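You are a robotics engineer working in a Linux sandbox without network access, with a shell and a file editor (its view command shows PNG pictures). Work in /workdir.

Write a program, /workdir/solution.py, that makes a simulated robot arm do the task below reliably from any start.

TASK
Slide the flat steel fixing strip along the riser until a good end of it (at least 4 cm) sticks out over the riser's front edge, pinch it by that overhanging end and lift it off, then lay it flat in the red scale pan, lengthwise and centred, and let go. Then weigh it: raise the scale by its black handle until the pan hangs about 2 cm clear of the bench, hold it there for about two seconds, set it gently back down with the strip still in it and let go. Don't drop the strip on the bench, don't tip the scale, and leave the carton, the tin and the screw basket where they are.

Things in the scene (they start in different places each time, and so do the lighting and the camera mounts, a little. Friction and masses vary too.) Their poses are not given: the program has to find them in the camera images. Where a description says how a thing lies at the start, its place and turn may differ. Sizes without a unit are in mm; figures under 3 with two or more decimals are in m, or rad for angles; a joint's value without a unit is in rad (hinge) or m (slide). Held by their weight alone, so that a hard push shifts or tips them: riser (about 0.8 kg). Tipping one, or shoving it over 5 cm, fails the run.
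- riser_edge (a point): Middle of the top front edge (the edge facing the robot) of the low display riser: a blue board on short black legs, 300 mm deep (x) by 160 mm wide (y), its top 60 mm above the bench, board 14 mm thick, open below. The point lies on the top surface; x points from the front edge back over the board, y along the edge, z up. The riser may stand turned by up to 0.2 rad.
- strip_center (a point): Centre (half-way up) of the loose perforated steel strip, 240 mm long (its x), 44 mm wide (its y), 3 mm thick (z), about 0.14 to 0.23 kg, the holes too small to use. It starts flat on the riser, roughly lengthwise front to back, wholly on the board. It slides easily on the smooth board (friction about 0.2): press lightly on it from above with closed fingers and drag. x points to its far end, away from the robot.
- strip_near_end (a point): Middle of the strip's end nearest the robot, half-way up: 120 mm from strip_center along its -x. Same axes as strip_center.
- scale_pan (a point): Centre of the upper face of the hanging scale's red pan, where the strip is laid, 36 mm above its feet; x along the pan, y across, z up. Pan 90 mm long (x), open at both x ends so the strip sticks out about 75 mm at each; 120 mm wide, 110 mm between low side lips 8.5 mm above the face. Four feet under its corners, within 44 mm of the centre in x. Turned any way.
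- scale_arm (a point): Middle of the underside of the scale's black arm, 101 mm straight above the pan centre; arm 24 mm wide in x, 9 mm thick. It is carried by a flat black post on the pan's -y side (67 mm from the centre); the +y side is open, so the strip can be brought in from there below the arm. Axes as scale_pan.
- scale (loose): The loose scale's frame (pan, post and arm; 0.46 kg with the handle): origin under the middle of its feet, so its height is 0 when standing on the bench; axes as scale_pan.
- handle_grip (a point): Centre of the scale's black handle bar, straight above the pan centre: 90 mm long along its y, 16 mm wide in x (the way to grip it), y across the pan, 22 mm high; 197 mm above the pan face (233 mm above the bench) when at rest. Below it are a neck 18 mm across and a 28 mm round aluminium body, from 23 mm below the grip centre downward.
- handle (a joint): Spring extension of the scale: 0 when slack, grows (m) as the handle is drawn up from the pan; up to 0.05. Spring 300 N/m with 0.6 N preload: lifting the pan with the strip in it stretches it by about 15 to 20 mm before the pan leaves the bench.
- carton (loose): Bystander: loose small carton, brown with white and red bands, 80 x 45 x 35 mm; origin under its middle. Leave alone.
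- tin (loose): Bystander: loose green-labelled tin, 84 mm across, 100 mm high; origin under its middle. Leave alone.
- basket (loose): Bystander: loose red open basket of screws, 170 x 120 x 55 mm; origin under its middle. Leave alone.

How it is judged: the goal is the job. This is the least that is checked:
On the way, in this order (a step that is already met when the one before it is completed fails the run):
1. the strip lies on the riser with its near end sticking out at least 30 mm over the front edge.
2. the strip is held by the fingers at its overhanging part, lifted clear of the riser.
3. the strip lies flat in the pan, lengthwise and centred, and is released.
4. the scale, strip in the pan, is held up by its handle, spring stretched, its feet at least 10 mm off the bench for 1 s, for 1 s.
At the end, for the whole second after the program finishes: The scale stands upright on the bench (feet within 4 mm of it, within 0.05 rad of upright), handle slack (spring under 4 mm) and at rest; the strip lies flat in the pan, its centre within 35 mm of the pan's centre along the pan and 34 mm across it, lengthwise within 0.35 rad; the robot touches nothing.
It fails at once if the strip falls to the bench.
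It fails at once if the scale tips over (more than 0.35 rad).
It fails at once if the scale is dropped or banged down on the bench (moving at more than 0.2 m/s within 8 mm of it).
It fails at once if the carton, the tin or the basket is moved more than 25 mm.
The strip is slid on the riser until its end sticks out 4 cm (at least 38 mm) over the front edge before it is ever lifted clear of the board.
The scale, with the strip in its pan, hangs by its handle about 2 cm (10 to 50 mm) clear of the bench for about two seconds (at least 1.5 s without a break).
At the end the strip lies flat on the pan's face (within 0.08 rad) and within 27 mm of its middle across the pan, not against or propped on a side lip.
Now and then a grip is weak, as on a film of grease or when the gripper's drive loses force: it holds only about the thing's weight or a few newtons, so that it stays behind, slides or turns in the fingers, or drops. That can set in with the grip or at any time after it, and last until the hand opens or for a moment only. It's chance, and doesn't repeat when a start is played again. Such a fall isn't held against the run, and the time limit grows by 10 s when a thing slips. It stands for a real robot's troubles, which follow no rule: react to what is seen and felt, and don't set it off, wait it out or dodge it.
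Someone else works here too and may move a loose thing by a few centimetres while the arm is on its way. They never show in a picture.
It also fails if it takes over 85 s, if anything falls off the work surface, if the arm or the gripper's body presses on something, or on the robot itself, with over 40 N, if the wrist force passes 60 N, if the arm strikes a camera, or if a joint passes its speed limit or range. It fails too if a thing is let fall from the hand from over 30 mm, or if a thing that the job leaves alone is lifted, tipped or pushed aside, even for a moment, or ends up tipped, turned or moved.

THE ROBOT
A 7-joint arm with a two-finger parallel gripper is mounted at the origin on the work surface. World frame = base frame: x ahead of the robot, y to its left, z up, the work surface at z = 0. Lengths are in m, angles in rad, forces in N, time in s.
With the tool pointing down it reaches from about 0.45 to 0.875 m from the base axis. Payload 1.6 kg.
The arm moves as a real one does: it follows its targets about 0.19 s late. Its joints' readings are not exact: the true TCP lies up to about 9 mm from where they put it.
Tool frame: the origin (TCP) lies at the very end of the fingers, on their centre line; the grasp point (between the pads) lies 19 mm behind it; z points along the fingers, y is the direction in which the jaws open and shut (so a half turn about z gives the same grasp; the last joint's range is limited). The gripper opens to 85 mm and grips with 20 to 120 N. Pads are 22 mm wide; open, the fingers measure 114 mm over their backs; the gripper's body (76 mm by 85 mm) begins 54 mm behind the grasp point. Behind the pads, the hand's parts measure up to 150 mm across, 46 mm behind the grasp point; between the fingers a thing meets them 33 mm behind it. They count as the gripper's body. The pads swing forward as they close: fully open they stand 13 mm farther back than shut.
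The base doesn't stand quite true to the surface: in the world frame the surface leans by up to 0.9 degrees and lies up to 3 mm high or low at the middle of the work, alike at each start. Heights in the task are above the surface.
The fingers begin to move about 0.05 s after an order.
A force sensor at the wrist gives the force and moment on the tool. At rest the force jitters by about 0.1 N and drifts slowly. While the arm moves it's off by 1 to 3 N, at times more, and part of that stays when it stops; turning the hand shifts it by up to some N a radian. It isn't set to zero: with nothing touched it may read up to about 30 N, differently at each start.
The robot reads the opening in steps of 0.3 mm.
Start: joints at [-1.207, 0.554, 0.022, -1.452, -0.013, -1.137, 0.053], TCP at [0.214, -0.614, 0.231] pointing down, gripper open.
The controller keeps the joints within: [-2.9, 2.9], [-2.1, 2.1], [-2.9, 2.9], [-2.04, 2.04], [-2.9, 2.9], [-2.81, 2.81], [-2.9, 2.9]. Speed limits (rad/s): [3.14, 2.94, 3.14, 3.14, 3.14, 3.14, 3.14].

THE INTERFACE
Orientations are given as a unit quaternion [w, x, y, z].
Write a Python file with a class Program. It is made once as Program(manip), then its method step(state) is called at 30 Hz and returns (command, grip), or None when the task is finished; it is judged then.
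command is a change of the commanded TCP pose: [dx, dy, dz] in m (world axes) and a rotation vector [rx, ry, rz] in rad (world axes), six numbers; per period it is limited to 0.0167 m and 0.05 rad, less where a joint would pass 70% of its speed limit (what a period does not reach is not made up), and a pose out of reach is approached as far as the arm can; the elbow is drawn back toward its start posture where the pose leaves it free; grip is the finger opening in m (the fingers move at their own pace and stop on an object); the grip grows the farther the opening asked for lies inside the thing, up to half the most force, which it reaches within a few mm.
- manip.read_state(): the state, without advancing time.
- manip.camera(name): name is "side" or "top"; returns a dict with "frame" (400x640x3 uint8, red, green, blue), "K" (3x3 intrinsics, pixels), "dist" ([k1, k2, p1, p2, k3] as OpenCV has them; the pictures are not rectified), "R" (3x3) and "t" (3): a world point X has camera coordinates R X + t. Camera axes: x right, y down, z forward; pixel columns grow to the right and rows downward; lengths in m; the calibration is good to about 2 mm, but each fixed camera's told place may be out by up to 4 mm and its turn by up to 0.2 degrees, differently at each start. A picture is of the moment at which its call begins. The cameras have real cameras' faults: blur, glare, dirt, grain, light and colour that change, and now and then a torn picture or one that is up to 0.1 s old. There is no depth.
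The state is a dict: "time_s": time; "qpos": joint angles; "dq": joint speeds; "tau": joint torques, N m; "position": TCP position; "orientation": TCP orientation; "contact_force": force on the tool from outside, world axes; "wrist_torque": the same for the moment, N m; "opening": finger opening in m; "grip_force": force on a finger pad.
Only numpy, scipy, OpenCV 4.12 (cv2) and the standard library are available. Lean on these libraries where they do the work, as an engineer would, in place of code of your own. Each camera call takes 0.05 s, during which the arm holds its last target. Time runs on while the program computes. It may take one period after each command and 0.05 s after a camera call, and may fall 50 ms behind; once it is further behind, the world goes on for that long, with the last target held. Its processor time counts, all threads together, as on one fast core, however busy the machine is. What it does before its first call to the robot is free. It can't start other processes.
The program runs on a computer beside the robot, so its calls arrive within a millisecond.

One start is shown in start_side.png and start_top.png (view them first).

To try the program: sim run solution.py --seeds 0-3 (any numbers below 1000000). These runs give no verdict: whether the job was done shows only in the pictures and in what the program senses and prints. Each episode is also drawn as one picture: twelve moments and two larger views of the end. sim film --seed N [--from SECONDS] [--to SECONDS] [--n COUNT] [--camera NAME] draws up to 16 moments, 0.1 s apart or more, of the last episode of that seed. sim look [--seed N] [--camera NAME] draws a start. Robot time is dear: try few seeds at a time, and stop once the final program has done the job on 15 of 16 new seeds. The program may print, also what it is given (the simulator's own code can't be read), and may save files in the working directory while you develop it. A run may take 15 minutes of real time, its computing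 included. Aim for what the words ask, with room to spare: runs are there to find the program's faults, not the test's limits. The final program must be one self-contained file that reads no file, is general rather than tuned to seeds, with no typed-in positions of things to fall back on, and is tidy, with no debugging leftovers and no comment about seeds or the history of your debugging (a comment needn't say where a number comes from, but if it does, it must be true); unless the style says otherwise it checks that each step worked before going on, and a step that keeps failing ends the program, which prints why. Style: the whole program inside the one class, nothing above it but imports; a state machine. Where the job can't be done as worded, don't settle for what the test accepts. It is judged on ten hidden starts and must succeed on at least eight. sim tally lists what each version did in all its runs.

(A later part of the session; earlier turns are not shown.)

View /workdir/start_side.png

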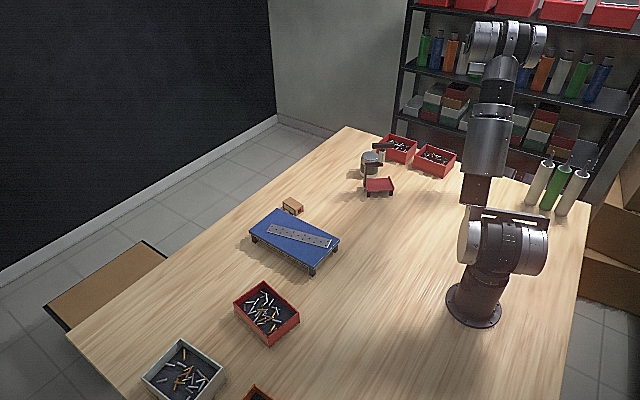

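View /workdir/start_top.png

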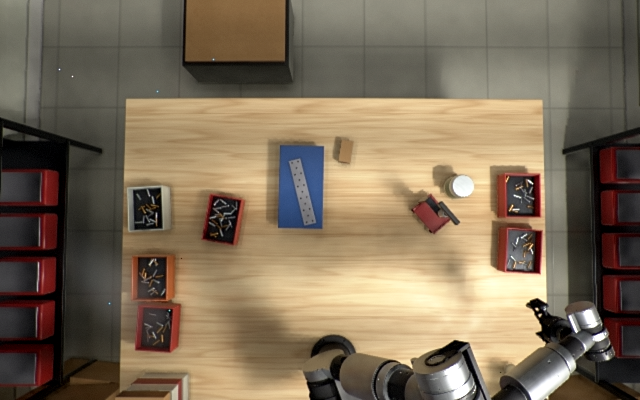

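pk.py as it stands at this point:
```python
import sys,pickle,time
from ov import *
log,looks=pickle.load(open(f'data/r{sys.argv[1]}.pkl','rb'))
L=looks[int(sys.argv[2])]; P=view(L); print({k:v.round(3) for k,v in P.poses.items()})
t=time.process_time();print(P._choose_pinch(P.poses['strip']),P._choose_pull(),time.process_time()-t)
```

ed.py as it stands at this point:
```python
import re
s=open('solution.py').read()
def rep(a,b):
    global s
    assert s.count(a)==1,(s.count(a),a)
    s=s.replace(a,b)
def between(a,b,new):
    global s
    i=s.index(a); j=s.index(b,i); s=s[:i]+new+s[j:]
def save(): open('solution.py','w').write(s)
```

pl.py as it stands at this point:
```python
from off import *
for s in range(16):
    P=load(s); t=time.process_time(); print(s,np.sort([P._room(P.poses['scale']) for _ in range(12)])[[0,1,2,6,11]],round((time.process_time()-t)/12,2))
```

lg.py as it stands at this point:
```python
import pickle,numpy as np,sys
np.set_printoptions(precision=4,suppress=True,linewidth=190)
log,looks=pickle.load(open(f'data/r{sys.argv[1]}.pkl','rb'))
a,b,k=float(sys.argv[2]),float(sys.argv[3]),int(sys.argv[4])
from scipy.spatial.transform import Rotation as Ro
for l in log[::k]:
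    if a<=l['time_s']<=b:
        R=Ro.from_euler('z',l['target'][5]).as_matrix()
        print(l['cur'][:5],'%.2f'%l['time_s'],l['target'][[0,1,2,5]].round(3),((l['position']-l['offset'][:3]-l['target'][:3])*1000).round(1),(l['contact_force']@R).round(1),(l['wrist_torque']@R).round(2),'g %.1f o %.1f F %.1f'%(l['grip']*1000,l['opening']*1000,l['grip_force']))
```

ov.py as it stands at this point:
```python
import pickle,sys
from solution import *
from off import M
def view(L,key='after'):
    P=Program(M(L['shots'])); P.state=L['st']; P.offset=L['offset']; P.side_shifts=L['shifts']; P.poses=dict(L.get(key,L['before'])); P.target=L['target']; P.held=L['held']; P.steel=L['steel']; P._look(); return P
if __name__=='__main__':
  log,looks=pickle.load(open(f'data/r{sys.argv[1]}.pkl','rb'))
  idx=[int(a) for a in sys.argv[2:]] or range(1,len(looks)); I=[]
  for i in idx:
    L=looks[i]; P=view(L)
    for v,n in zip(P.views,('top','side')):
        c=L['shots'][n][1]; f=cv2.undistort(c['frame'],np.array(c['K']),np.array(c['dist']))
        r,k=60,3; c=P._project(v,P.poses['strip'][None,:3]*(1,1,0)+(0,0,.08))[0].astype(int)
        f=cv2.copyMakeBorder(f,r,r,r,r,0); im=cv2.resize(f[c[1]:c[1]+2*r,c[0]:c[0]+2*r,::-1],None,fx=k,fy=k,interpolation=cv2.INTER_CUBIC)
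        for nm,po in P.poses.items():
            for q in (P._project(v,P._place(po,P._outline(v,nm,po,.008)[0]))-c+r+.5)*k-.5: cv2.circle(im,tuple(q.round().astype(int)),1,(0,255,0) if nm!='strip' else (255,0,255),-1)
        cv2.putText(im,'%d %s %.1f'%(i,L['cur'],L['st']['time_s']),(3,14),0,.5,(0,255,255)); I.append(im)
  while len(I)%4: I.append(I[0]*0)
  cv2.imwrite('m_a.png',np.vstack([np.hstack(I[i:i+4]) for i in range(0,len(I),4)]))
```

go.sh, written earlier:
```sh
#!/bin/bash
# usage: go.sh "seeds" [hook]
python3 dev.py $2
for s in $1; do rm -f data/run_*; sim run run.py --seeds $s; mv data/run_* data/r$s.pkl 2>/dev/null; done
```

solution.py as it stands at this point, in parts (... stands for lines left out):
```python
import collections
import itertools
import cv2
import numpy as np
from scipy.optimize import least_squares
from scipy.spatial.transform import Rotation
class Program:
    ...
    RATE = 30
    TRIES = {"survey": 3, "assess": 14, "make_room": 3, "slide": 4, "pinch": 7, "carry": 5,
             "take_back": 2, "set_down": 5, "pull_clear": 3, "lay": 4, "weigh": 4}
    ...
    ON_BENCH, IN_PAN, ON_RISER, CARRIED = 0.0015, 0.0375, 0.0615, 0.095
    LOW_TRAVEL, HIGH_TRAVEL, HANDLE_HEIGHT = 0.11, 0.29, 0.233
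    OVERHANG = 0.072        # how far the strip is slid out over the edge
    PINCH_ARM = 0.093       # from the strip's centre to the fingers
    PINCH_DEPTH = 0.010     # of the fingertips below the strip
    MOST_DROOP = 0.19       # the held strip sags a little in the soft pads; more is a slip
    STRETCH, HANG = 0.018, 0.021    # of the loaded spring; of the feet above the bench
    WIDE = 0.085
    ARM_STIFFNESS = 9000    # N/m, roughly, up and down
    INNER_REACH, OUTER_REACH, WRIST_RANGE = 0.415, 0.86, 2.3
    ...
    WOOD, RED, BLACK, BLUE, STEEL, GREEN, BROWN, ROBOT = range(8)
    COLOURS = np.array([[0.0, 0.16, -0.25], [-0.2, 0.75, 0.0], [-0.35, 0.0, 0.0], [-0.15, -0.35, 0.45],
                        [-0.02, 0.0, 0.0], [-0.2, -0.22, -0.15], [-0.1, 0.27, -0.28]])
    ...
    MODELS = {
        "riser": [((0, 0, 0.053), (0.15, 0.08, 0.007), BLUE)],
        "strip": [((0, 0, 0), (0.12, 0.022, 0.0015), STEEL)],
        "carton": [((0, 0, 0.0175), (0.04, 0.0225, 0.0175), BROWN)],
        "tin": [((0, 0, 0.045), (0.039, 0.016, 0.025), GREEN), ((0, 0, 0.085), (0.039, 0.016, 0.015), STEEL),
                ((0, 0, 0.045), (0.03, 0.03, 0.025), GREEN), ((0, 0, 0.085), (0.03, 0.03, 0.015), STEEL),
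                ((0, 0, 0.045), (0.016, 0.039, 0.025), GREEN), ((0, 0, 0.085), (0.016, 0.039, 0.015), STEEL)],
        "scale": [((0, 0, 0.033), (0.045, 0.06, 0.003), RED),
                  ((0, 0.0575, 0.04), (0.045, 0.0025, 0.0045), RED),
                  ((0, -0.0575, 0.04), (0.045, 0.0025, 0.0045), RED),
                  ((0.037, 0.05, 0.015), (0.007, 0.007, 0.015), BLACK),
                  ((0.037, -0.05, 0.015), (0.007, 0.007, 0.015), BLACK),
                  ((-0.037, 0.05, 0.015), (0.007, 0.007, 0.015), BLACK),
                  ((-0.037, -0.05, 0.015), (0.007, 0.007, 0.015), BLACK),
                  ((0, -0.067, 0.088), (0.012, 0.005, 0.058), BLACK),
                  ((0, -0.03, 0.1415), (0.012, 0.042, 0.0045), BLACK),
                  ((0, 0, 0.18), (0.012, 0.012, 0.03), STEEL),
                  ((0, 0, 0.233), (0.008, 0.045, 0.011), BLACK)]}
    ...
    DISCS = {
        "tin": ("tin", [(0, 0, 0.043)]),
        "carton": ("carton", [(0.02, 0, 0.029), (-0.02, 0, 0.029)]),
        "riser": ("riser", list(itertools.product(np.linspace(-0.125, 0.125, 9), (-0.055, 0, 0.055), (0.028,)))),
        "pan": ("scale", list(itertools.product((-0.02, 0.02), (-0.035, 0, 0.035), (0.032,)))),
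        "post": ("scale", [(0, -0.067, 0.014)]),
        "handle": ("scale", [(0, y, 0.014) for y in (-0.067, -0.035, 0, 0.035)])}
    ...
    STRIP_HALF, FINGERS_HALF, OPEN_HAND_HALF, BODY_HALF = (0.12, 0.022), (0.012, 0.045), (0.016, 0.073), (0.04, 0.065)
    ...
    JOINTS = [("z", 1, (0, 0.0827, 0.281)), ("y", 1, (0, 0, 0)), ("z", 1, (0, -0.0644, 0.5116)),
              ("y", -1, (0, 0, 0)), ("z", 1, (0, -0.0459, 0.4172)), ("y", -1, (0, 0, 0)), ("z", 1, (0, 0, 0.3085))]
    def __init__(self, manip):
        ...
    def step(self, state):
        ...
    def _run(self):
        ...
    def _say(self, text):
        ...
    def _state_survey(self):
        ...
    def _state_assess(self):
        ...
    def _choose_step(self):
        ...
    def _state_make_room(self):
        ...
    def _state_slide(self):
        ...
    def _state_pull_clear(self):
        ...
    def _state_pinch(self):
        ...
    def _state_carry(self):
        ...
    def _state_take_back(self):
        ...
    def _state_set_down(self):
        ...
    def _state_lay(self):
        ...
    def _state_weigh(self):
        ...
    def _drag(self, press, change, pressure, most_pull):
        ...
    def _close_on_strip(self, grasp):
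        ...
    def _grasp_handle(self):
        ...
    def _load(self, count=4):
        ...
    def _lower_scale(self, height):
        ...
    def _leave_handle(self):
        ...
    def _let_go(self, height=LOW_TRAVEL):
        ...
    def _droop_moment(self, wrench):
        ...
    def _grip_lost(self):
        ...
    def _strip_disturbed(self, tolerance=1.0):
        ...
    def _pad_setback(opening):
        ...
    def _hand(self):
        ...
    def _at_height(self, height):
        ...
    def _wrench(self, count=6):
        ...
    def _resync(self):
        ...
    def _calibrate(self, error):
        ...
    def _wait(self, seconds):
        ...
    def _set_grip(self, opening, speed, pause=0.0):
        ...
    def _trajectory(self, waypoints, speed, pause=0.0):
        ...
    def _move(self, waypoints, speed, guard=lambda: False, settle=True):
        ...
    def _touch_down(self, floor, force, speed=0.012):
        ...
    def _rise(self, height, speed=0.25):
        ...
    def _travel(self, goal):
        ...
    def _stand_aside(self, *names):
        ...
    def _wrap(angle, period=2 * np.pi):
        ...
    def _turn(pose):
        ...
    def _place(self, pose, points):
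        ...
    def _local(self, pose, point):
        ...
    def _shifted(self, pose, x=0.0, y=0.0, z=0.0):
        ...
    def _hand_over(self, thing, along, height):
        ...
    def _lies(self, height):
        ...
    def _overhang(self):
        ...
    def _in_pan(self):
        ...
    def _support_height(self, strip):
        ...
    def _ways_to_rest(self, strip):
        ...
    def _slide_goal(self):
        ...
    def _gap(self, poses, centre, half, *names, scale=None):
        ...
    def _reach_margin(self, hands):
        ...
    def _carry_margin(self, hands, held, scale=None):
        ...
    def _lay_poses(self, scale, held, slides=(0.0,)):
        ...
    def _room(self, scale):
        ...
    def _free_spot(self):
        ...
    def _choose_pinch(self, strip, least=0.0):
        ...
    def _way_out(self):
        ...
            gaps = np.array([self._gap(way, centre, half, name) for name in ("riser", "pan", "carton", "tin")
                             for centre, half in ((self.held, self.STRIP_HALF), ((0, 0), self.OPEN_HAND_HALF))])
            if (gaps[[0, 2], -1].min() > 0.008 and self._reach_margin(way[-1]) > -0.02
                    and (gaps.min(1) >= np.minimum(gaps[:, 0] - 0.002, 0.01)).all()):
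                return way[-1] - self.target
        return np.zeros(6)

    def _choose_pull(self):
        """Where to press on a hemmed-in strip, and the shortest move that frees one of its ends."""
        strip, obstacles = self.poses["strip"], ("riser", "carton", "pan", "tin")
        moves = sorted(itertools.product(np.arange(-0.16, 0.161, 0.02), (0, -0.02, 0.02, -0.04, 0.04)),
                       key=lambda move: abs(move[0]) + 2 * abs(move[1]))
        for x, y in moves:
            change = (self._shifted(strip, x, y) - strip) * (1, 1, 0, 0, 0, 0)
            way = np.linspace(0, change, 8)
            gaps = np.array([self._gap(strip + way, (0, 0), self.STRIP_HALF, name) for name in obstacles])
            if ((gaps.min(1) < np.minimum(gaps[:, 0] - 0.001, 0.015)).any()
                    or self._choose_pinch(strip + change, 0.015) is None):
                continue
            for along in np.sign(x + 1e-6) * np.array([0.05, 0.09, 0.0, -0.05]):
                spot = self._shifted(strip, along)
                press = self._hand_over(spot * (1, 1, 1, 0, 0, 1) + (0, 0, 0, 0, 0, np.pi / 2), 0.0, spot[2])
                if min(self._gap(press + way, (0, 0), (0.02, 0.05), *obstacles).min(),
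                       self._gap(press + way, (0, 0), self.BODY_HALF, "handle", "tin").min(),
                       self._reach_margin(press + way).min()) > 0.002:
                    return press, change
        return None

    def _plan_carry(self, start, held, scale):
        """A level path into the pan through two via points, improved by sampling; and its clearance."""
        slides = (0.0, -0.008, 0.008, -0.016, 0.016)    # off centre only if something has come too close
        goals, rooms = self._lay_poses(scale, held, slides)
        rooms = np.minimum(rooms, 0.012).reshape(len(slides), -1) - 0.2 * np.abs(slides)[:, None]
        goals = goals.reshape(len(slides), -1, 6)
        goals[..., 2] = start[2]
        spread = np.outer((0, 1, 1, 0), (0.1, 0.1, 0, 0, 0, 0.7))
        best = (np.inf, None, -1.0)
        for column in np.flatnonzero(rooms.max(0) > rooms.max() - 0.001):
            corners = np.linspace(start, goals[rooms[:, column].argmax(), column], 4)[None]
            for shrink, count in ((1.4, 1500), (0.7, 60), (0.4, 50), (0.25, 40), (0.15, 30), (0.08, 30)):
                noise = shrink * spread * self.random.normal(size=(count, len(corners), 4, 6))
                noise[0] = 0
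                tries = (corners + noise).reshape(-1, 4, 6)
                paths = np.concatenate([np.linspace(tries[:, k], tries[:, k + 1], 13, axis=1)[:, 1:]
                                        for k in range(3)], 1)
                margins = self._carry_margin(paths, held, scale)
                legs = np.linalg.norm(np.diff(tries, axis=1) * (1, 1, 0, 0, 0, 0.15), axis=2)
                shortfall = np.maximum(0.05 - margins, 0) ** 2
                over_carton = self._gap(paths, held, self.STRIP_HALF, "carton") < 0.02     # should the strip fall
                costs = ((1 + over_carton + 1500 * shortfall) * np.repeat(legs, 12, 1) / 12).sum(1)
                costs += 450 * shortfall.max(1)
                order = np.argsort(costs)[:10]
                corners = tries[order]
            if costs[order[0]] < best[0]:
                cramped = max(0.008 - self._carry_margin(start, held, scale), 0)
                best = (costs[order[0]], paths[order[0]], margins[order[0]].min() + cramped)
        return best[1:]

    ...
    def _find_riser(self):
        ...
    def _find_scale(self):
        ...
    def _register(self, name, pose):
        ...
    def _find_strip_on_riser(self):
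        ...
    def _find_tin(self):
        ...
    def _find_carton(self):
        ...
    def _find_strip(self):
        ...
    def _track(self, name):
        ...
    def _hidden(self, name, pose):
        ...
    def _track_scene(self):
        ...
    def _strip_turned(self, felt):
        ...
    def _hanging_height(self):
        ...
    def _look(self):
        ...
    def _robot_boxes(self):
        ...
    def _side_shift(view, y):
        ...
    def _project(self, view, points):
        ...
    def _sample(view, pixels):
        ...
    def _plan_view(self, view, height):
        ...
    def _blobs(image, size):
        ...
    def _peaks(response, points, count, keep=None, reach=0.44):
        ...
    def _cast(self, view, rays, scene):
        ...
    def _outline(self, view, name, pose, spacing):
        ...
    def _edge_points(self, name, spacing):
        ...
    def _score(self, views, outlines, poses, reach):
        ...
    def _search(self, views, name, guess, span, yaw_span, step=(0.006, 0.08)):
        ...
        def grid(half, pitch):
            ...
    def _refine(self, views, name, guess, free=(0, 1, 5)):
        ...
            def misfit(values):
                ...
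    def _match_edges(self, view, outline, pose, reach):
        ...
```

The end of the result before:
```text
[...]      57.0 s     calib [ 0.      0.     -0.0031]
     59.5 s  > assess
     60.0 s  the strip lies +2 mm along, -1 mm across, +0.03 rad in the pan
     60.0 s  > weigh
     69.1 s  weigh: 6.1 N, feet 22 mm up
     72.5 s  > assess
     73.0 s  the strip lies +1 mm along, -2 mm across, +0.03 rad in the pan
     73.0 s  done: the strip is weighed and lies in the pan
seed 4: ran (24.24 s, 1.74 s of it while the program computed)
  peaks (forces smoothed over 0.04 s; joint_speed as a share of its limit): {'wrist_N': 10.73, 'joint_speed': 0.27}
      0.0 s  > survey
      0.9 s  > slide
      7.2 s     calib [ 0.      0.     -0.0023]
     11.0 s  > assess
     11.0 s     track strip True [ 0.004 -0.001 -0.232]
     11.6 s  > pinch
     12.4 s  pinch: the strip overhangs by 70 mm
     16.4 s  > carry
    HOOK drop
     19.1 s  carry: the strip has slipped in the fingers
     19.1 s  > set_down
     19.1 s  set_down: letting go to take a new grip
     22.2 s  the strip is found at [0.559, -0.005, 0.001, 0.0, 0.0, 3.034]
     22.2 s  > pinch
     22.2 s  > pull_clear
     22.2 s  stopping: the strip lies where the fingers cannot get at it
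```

```bash
cd /workdir; cat >> pk.py <<'E'
s=P.poses['strip']
print([ (n,P._gap(s,(0,0),P.STRIP_HALF,n).round(3)) for n in ('riser','pan','carton','tin')])
for x,y in ((0,0),(0,.02),(0,.04),(.02,.02),(.04,.02),(.04,.04),(.06,.04)):
    q=P._shifted(s,x,y); h=P._hand_over(q,.093,0)
    print(x,y,P._gap(q,(0,0),P.STRIP_HALF,'pan').round(3),P._gap(h,(0,0),P.OPEN_HAND_HALF,'riser').round(3),P._reach_margin(h).round(3))
E
python3 pk.py 4 -1
```

```text
{'riser': array([ 0.609,  0.122,  0.   ,  0.   ,  0.   , -0.174]), 'scale': array([ 0.636, -0.116,  0.   ,  0.   ,  0.   ,  0.671]), 'strip': array([ 0.559, -0.005,  0.001,  0.   ,  0.   ,  3.034]), 'tin': array([ 0.621, -0.467,  0.   ,  0.   ,  0.   ,  0.   ]), 'carton': array([0.818, 0.078, 0.   , 0.   , 0.   , 0.2  ])}
None None 0.0952176119999999
[('riser', np.float64(0.021)), ('pan', np.float64(0.01)), ('carton', np.float64(0.107)), ('tin', np.float64(0.388))]
0 0 0.01 -0.016 0.052
0 0.02 -0.01 0.004 0.05
0 0.04 -0.03 0.024 0.049
0.02 0.02 -0.01 0.004 0.03
0.04 0.02 -0.01 0.012 0.01
0.04 0.04 -0.03 0.029 0.009
0.06 0.04 -0.013 0.04 -0.011
```

```bash
cd /workdir; python3 - <<'E'
from ed import *
between("    def _choose_pull","    def _plan_carry",'''    def _choose_pull(self):
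        """Where to press on a hemmed-in strip and how to move the hand, to free one end with the least drag."""
        strip, obstacles = self.poses["strip"], ("riser", "carton", "pan", "tin")
        moves = sorted(itertools.product(np.arange(-0.16, 0.161, 0.02), (0, -0.02, 0.02, -0.04, 0.04)),
                       key=lambda move: abs(move[0]) + 1.5 * abs(move[1]))
        for (x, y), along in itertools.product(moves, (-0.08, 0.08, 0.0)):
            if along * x < 0:       # pulled by its leading end it follows straight; pushed, it would slew
                continue
            # Dragged sideways by one end, a bar turns about its centre of percussion.
            share = 0.12 ** 2 / (0.12 ** 2 + 3 * along ** 2)
            turn = (1 - share) * y / along if along else 0.0
            spot = self._shifted(strip, along)
            change = self._shifted(spot, x, y) - spot
            change[2], change[5] = 0, turn
            after = self._shifted(strip, x, share * y)
            after[2], after[5] = strip[2], strip[5] + turn
            gaps = np.array([self._gap(np.linspace(strip, after, 8), (0, 0), self.STRIP_HALF, name)
                             for name in obstacles])
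            press = self._hand_over(np.r_[spot[:3], 0, 0, spot[5] + np.pi / 2], 0.0, spot[2])
            way = np.linspace(press, press + change, 8)
            if ((gaps.min(1) >= np.minimum(gaps[:, 0] - 0.006, (0.003, 0.015, 0.003, 0.015))).all()
                    and min(self._gap(way, (0, 0), (0.02, 0.05), *obstacles).min(),
                            self._gap(way, (0, 0), self.BODY_HALF, "handle", "tin").min(),
                            self._reach_margin(way).min() + 0.015) > 0.002
                    and self._choose_pinch(after, 0.012) is not None):
                return press, change
        return None

''')
rep("""                over_carton = self._gap(paths, held, self.STRIP_HALF, "carton") < 0.02     # should the strip fall
                costs = ((1 + over_carton + 1500 * shortfall)""","""                # Should the strip fall, it had better miss the carton and stay within reach.
                centres = paths[..., :2] + held[0] * np.dstack([np.cos(paths[..., 5]), np.sin(paths[..., 5])])
                risk = (1.0 * (self._gap(paths, held, self.STRIP_HALF, "carton") < 0.02)
                        + 3.0 * (np.linalg.norm(centres, axis=2) > 0.78))
                costs = ((1 + risk + 1500 * shortfall)""")
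save()
E
python3 pk.py 4 -1 | sed -n 2p; export OMP_NUM_THREADS=1 OPENBLAS_NUM_THREADS=1; python3 pl.py | sed -n '2p;4p;8p;12p'
F="grep -v -e held -e drawn -e 1.run -e printed"; ./go.sh 4 h_drop2.py | $F
```

```text
None (array([0.48 , 0.004, 0.001, 0.   , 0.   , 1.463]), array([-0.06 ,  0.006,  0.   ,  0.   ,  0.   ,  0.   ])) 0.0690890569999999
1 [0.024 0.024 0.024 0.03  0.03 ] 0.1
3 [0.023 0.024 0.024 0.026 0.03 ] 0.09
7 [0.031 0.031 0.031 0.031 0.031] 0.19
11 [0.026 0.026 0.026 0.026 0.027] 0.09
seed 4: ran (82.46 s, 3.52 s of it while the program computed)
  peaks (forces smoothed over 0.04 s; joint_speed as a share of its limit): {'wrist_N': 34.58, 'joint_speed': 0.31}
      0.0 s  > survey
      0.8 s  > slide
      7.1 s     calib [ 0.      0.     -0.0023]
     10.9 s  > assess
     10.9 s     track strip True [ 0.005 -0.001 -0.226]
     11.5 s  > pinch
     12.4 s  pinch: the strip overhangs by 69 mm
     16.3 s  > carry
    HOOK drop
     19.0 s  carry: the strip has slipped in the fingers
     19.0 s  > set_down
     19.0 s  set_down: letting go to take a new grip
     22.1 s  the strip is found at [0.556, -0.009, 0.001, 0.0, 0.0, 3.042]
     22.1 s  > pinch
     22.1 s  > pull_clear
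     28.1 s     calib [ 0.      0.     -0.0008]
     30.4 s  > assess
     30.4 s     track strip True [0.003 0.012 0.033]
     30.9 s  > pinch
     36.3 s     calib [0.     0.     0.0006]
     38.1 s  pinch: missed, the fingers are 25 mm apart
     38.1 s  > set_down
     38.1 s  set_down: letting go to take a new grip
     41.7 s  the strip is found at [0.539, -0.025, 0.001, 0.0, 0.0, 0.154]
     41.7 s  > pinch
     47.2 s     calib [0.     0.     0.0002]
     49.0 s  pinch: missed, the fingers are 25 mm apart
     49.0 s  > set_down
     49.0 s  set_down: letting go to take a new grip
     52.4 s  the strip is found at [0.542, -0.033, 0.001, 0.0, 0.0, 0.227]
     52.4 s  > pinch
     58.0 s     calib [ 0.      0.     -0.0001]
     59.8 s  pinch: missed, the fingers are 25 mm apart
     59.8 s  > set_down
     59.8 s  set_down: letting go to take a new grip
     63.1 s  the strip is found at [0.546, -0.042, 0.001, 0.0, 0.0, 0.304]
     63.1 s  > pinch
     68.6 s     calib [ 0.      0.     -0.0001]
     70.4 s  pinch: missed, the fingers are 25 mm apart
     70.4 s  > set_down
     70.4 s  set_down: letting go to take a new grip
     73.7 s  the strip is found at [0.55, -0.051, 0.001, 0.0, 0.0, 0.38]
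     73.7 s  > pinch
     79.3 s     calib [ 0.      0.     -0.0001]
     81.1 s  pinch: missed, the fingers are 25 mm apart
     81.1 s  stopping: the step 'set_down' keeps failing
```

```bash
cd /workdir; python3 lg.py 4 35.9 38.2 2 | cut -c1-150; python3 lg.py 4 28 30 4 | cut -c1-150; python3 ov.py 4 7 8 9 10; sim film --seed 4 --from 36.4 --to 38.2 --n 4
```

View /workdir/m_a.png

```text
pinch 35.95 [ 0.443 -0.024 -0.012  0.086] [-0.1 -0.   1.9] [-5.3 -1.1 -1.9] [-0.    0.15 -0.03] g 85.0 o 85.1 F 0.0
pinch 36.02 [ 0.443 -0.024 -0.012  0.086] [-0.1 -0.   1.9] [-5.1 -1.2 -1.9] [ 0.01  0.14 -0.02] g 85.0 o 85.1 F 0.0
pinch 36.08 [ 0.443 -0.024 -0.013  0.086] [-0.1 -0.   1.9] [-5.1 -0.6 -2. ] [ 0.01  0.15 -0.04] g 85.0 o 85.1 F 0.0
pinch 36.15 [ 0.443 -0.024 -0.014  0.086] [-0.1 -0.   1.9] [-5.  -0.6 -2.2] [-0.    0.13 -0.03] g 85.0 o 85.1 F 0.0
pinch 36.22 [ 0.443 -0.024 -0.014  0.086] [-0.1 -0.   1.9] [-5.  -0.6 -2.3] [-0.01  0.14 -0.03] g 85.0 o 85.1 F 0.0
pinch 36.28 [ 0.443 -0.024 -0.015  0.086] [-0.1 -0.   1.9] [-4.9 -0.5 -0.8] [ 0.05  0.15 -0.03] g 85.0 o 85.1 F 0.6
pinch 36.35 [ 0.443 -0.024 -0.012  0.086] [-0.1 -0.  -1.1] [-6.   1.4 15.1] [1.14 0.31 0.02] g 85.0 o 85.1 F 8.5
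pinch 36.42 [ 0.443 -0.024 -0.011  0.086] [-0.1  0.  -2.3] [-6.4  1.  15.7] [1.13 0.36 0.03] g 85.0 o 85.1 F 8.9
pinch 36.48 [ 0.443 -0.024 -0.01   0.086] [-0.1  0.  -3.4] [-5.9 -0.  13.1] [0.78 0.3  0.02] g 83.7 o 85.1 F 7.5
pinch 36.55 [ 0.443 -0.024 -0.009  0.086] [-0.2  0.4 -4. ] [-4.8  4.9 15.5] [ 1.71  0.17 -0.  ] g 81.3 o 84.0 F 8.8
pinch 36.62 [ 0.443 -0.024 -0.008  0.086] [-0.4  1.4 -4.2] [-3.6  8.1 14. ] [ 2.26 -0.09 -0.06] g 79.0 o 81.8 F 7.8
pinch 36.68 [ 0.443 -0.024 -0.007  0.086] [-0.5  2.5 -4.1] [-3.1 10.6 11.3] [ 2.58 -0.17 -0.07] g 76.7 o 79.4 F 6.8
pinch 36.75 [ 0.443 -0.024 -0.007  0.086] [-0.7  2.9 -4. ] [-3.7 11.3  7.6] [ 2.25  0.06 -0.02] g 74.3 o 77.2 F 4.8
pinch 36.82 [ 0.443 -0.024 -0.006  0.086] [-0.9  2.6 -3.9] [-5.3  9.2  6.5] [1.95 0.19 0.03] g 72.0 o 74.8 F 4.2
pinch 36.88 [ 0.443 -0.024 -0.005  0.086] [-1.   2.2 -3.8] [-4.8  8.9  5.4] [1.89 0.19 0.02] g 69.7 o 72.6 F 4.2
pinch 36.95 [ 0.443 -0.024 -0.005  0.086] [-1.1  2.1 -3.7] [-4.9  8.5  5.9] [1.84 0.2  0.01] g 67.3 o 70.2 F 4.1
pinch 37.02 [ 0.443 -0.024 -0.004  0.086] [-1.2  2.  -3.6] [-4.9  8.   4.9] [ 1.72  0.2  -0.  ] g 65.0 o 67.7 F 3.8
pinch 37.08 [ 0.443 -0.024 -0.004  0.086] [-1.3  1.7 -3.5] [-4.8  7.3  3.5] [1.57 0.21 0.  ] g 62.7 o 65.6 F 3.4
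pinch 37.15 [ 0.443 -0.024 -0.003  0.086] [-1.3  1.  -3.3] [-5.2  3.6  0.3] [ 0.81  0.19 -0.03] g 60.3 o 63.1 F 1.7
pinch 37.22 [ 0.443 -0.024 -0.003  0.086] [-1.2 -0.2 -3. ] [-5.5 -0.5 -3. ] [-0.02  0.15 -0.03] g 58.0 o 60.7 F 0.0
pinch 37.28 [ 0.443 -0.024 -0.002  0.086] [-1.1 -0.9 -2.6] [-6.2 -0.4 -2.6] [ 0.    0.15 -0.03] g 55.7 o 58.5 F 0.0
pinch 37.35 [ 0.443 -0.024 -0.002  0.086] [-0.8 -0.9 -2.2] [-5.4 -0.7 -2.8] [-0.03  0.14 -0.03] g 53.3 o 56.1 F 0.0
pinch 37.42 [ 0.443 -0.024 -0.001  0.086] [-0.6 -0.6 -1.9] [-5.1 -0.4 -2.5] [-0.01  0.12 -0.03] g 51.0 o 53.7 F 0.0
pinch 37.48 [ 0.443 -0.024 -0.001  0.086] [-0.4 -0.4 -1.6] [-5.  -0.8 -2.7] [-0.01  0.13 -0.02] g 48.7 o 51.5 F 0.0
pinch 37.55 [ 0.443 -0.024 -0.001  0.086] [-0.2 -0.2 -1.2] [-5.1 -0.7 -2.7] [ 0.01  0.16 -0.02] g 46.3 o 49.1 F 0.0
pinch 37.62 [ 0.443 -0.024 -0.001  0.086] [-0.2 -0.1 -0.7] [-5.  -0.6 -2.6] [-0.    0.14 -0.03] g 44.0 o 46.6 F 0.0
pinch 37.68 [ 0.443 -0.024 -0.001  0.086] [-0.1 -0.1 -0.4] [-5.  -0.9 -2.7] [-0.07  0.15 -0.01] g 39.9 o 44.4 F 0.8
pinch 37.75 [ 0.443 -0.024 -0.001  0.086] [-0.  -0.   0.1] [-7.1 -1.4 22.8] [-0.61  0.72 -0.08] g 33.9 o 41.5 F 14.6
pinch 37.82 [ 0.443 -0.024 -0.001  0.086] [ 0.6 -0.2  1.1] [-6.7  4.5 22.3] [0.37 0.41 0.07] g 28.0 o 36.0 F 22.7
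pinch 37.88 [ 0.443 -0.024 -0.001  0.086] [ 1.3 -0.2  1.7] [-6.8  5.7 27.9] [0.43 0.36 0.1 ] g 25.0 o 30.1 F 30.7
pinch 37.95 [ 0.443 -0.024 -0.001  0.086] [1.4 0.4 2.1] [-6.5  6.6 28.9] [0.87 0.36 0.05] g 25.0 o 25.5 F 26.7
pinch 38.02 [ 0.443 -0.024 -0.001  0.086] [1.4 0.5 2.1] [-7.4  5.4 24.7] [0.73 0.5  0.05] g 25.0 o 25.5 F 24.0
pinch 38.08 [ 0.443 -0.024 -0.001  0.086] [1.4 0.5 2.1] [-7.3  5.4 24.6] [0.7  0.51 0.03] g 25.0 o 25.5 F 23.9
set_d 38.15 [ 0.443 -0.024 -0.001  0.086] [1.4 0.5 2.2] [-7.4  5.4 24.6] [0.71 0.5  0.04] g 26.6 o 25.5 F 23.9
pull_ 28.02 [ 0.476 -0.001  0.001  1.471] [-0.1  0.1  2.4] [ 0.2  4.1 -1.9] [ 0.14 -0.02 -0.02] g 0.0 o 0.0 F 0.0
pull_ 28.15 [ 0.476 -0.001  0.002  1.473] [0.3 0.3 1.2] [ 1.6  7.1 25.4] [ 0.66 -0.3  -0.05] g 0.0 o 0.0 F 14.0
pull_ 28.28 [ 0.47  -0.005  0.002  1.506] [5.4 4.5 1.2] [ 3.4  6.1 20.7] [ 0.51 -0.7  -0.05] g 0.0 o 0.0 F 11.5
pull_ 28.42 [ 0.463 -0.011  0.002  1.554] [11.8  8.9  1.2] [ 3.2 -0.1 11.2] [-0.52 -0.5  -0.06] g 0.0 o -0.0 F 6.3
pull_ 28.55 [ 0.456 -0.017  0.002  1.599] [14.   8.7  1.1] [2.9 0.6 9. ] [-0.51 -0.36 -0.03] g 0.0 o -0.0 F 5.5
pull_ 28.68 [ 0.454 -0.019  0.002  1.614] [9.8 4.7 1. ] [1.  0.8 9.7] [-0.51 -0.35 -0.02] g 0.0 o -0.0 F 5.7
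pull_ 28.82 [ 0.454 -0.019  0.002  1.614] [5.2 0.5 0.9] [2.8 0.2 9.8] [-0.55 -0.35 -0.04] g 0.0 o -0.0 F 6.2
pull_ 28.95 [ 0.454 -0.019  0.002  1.614] [ 3.9 -0.4  0.9] [2.  1.1 8.6] [-0.49 -0.21 -0.04] g 0.0 o -0.0 F 5.2
pull_ 29.08 [ 0.454 -0.019  0.004  1.614] [ 3.3 -0.6 -1.1] [2.4 0.9 6.9] [-0.43 -0.19 -0.05] g 0.0 o -0.0 F 4.5
pull_ 29.22 [ 0.454 -0.019  0.01   1.614] [ 1.7 -0.6 -7.2] [ 1.   3.4 -0.7] [-0.01 -0.04 -0.04] g 0.0 o -0.0 F 1.0
pull_ 29.35 [ 0.454 -0.019  0.014  1.614] [-1.  -0.1 -8.1] [ 0.8  4.7 -2.4] [ 0.16 -0.06 -0.03] g 0.0 o 0.0 F 0.0
pull_ 29.48 [ 0.454 -0.019  0.014  1.614] [-1.3 -0.2 -3.2] [ 1.3  3.9 -2.1] [ 0.16 -0.05 -0.02] g 0.0 o 0.0 F 0.0
pull_ 29.62 [ 0.454 -0.019  0.022  1.614] [-0.5  0.1 -8.9] [ 1.6  4.5 -2.6] [ 0.14 -0.05 -0.04] g 0.0 o 0.0 F 0.0
pull_ 29.75 [ 0.454 -0.019  0.048  1.614] [ -1.   0. -30.] [ 0.5  4.  -3.2] [ 0.16 -0.06 -0.03] g 0.0 o 0.0 F 0.0
pull_ 29.88 [ 0.454 -0.019  0.08   1.614] [ -1.1  -0.2 -46. ] [ 0.5  3.5 -1.5] [ 0.13 -0.04 -0.04] g 0.0 o 0.0 F 0.0
picture: /workdir/pics/part_3_4.png
```

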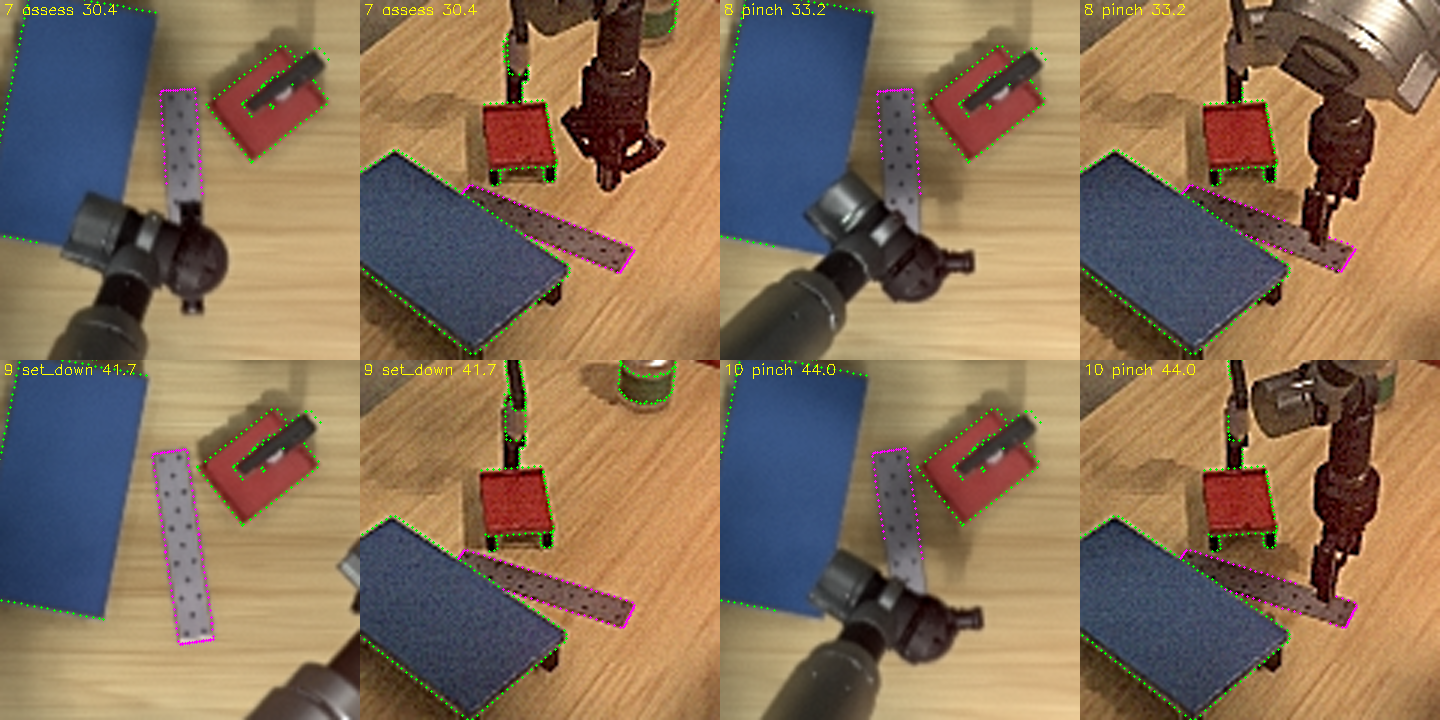

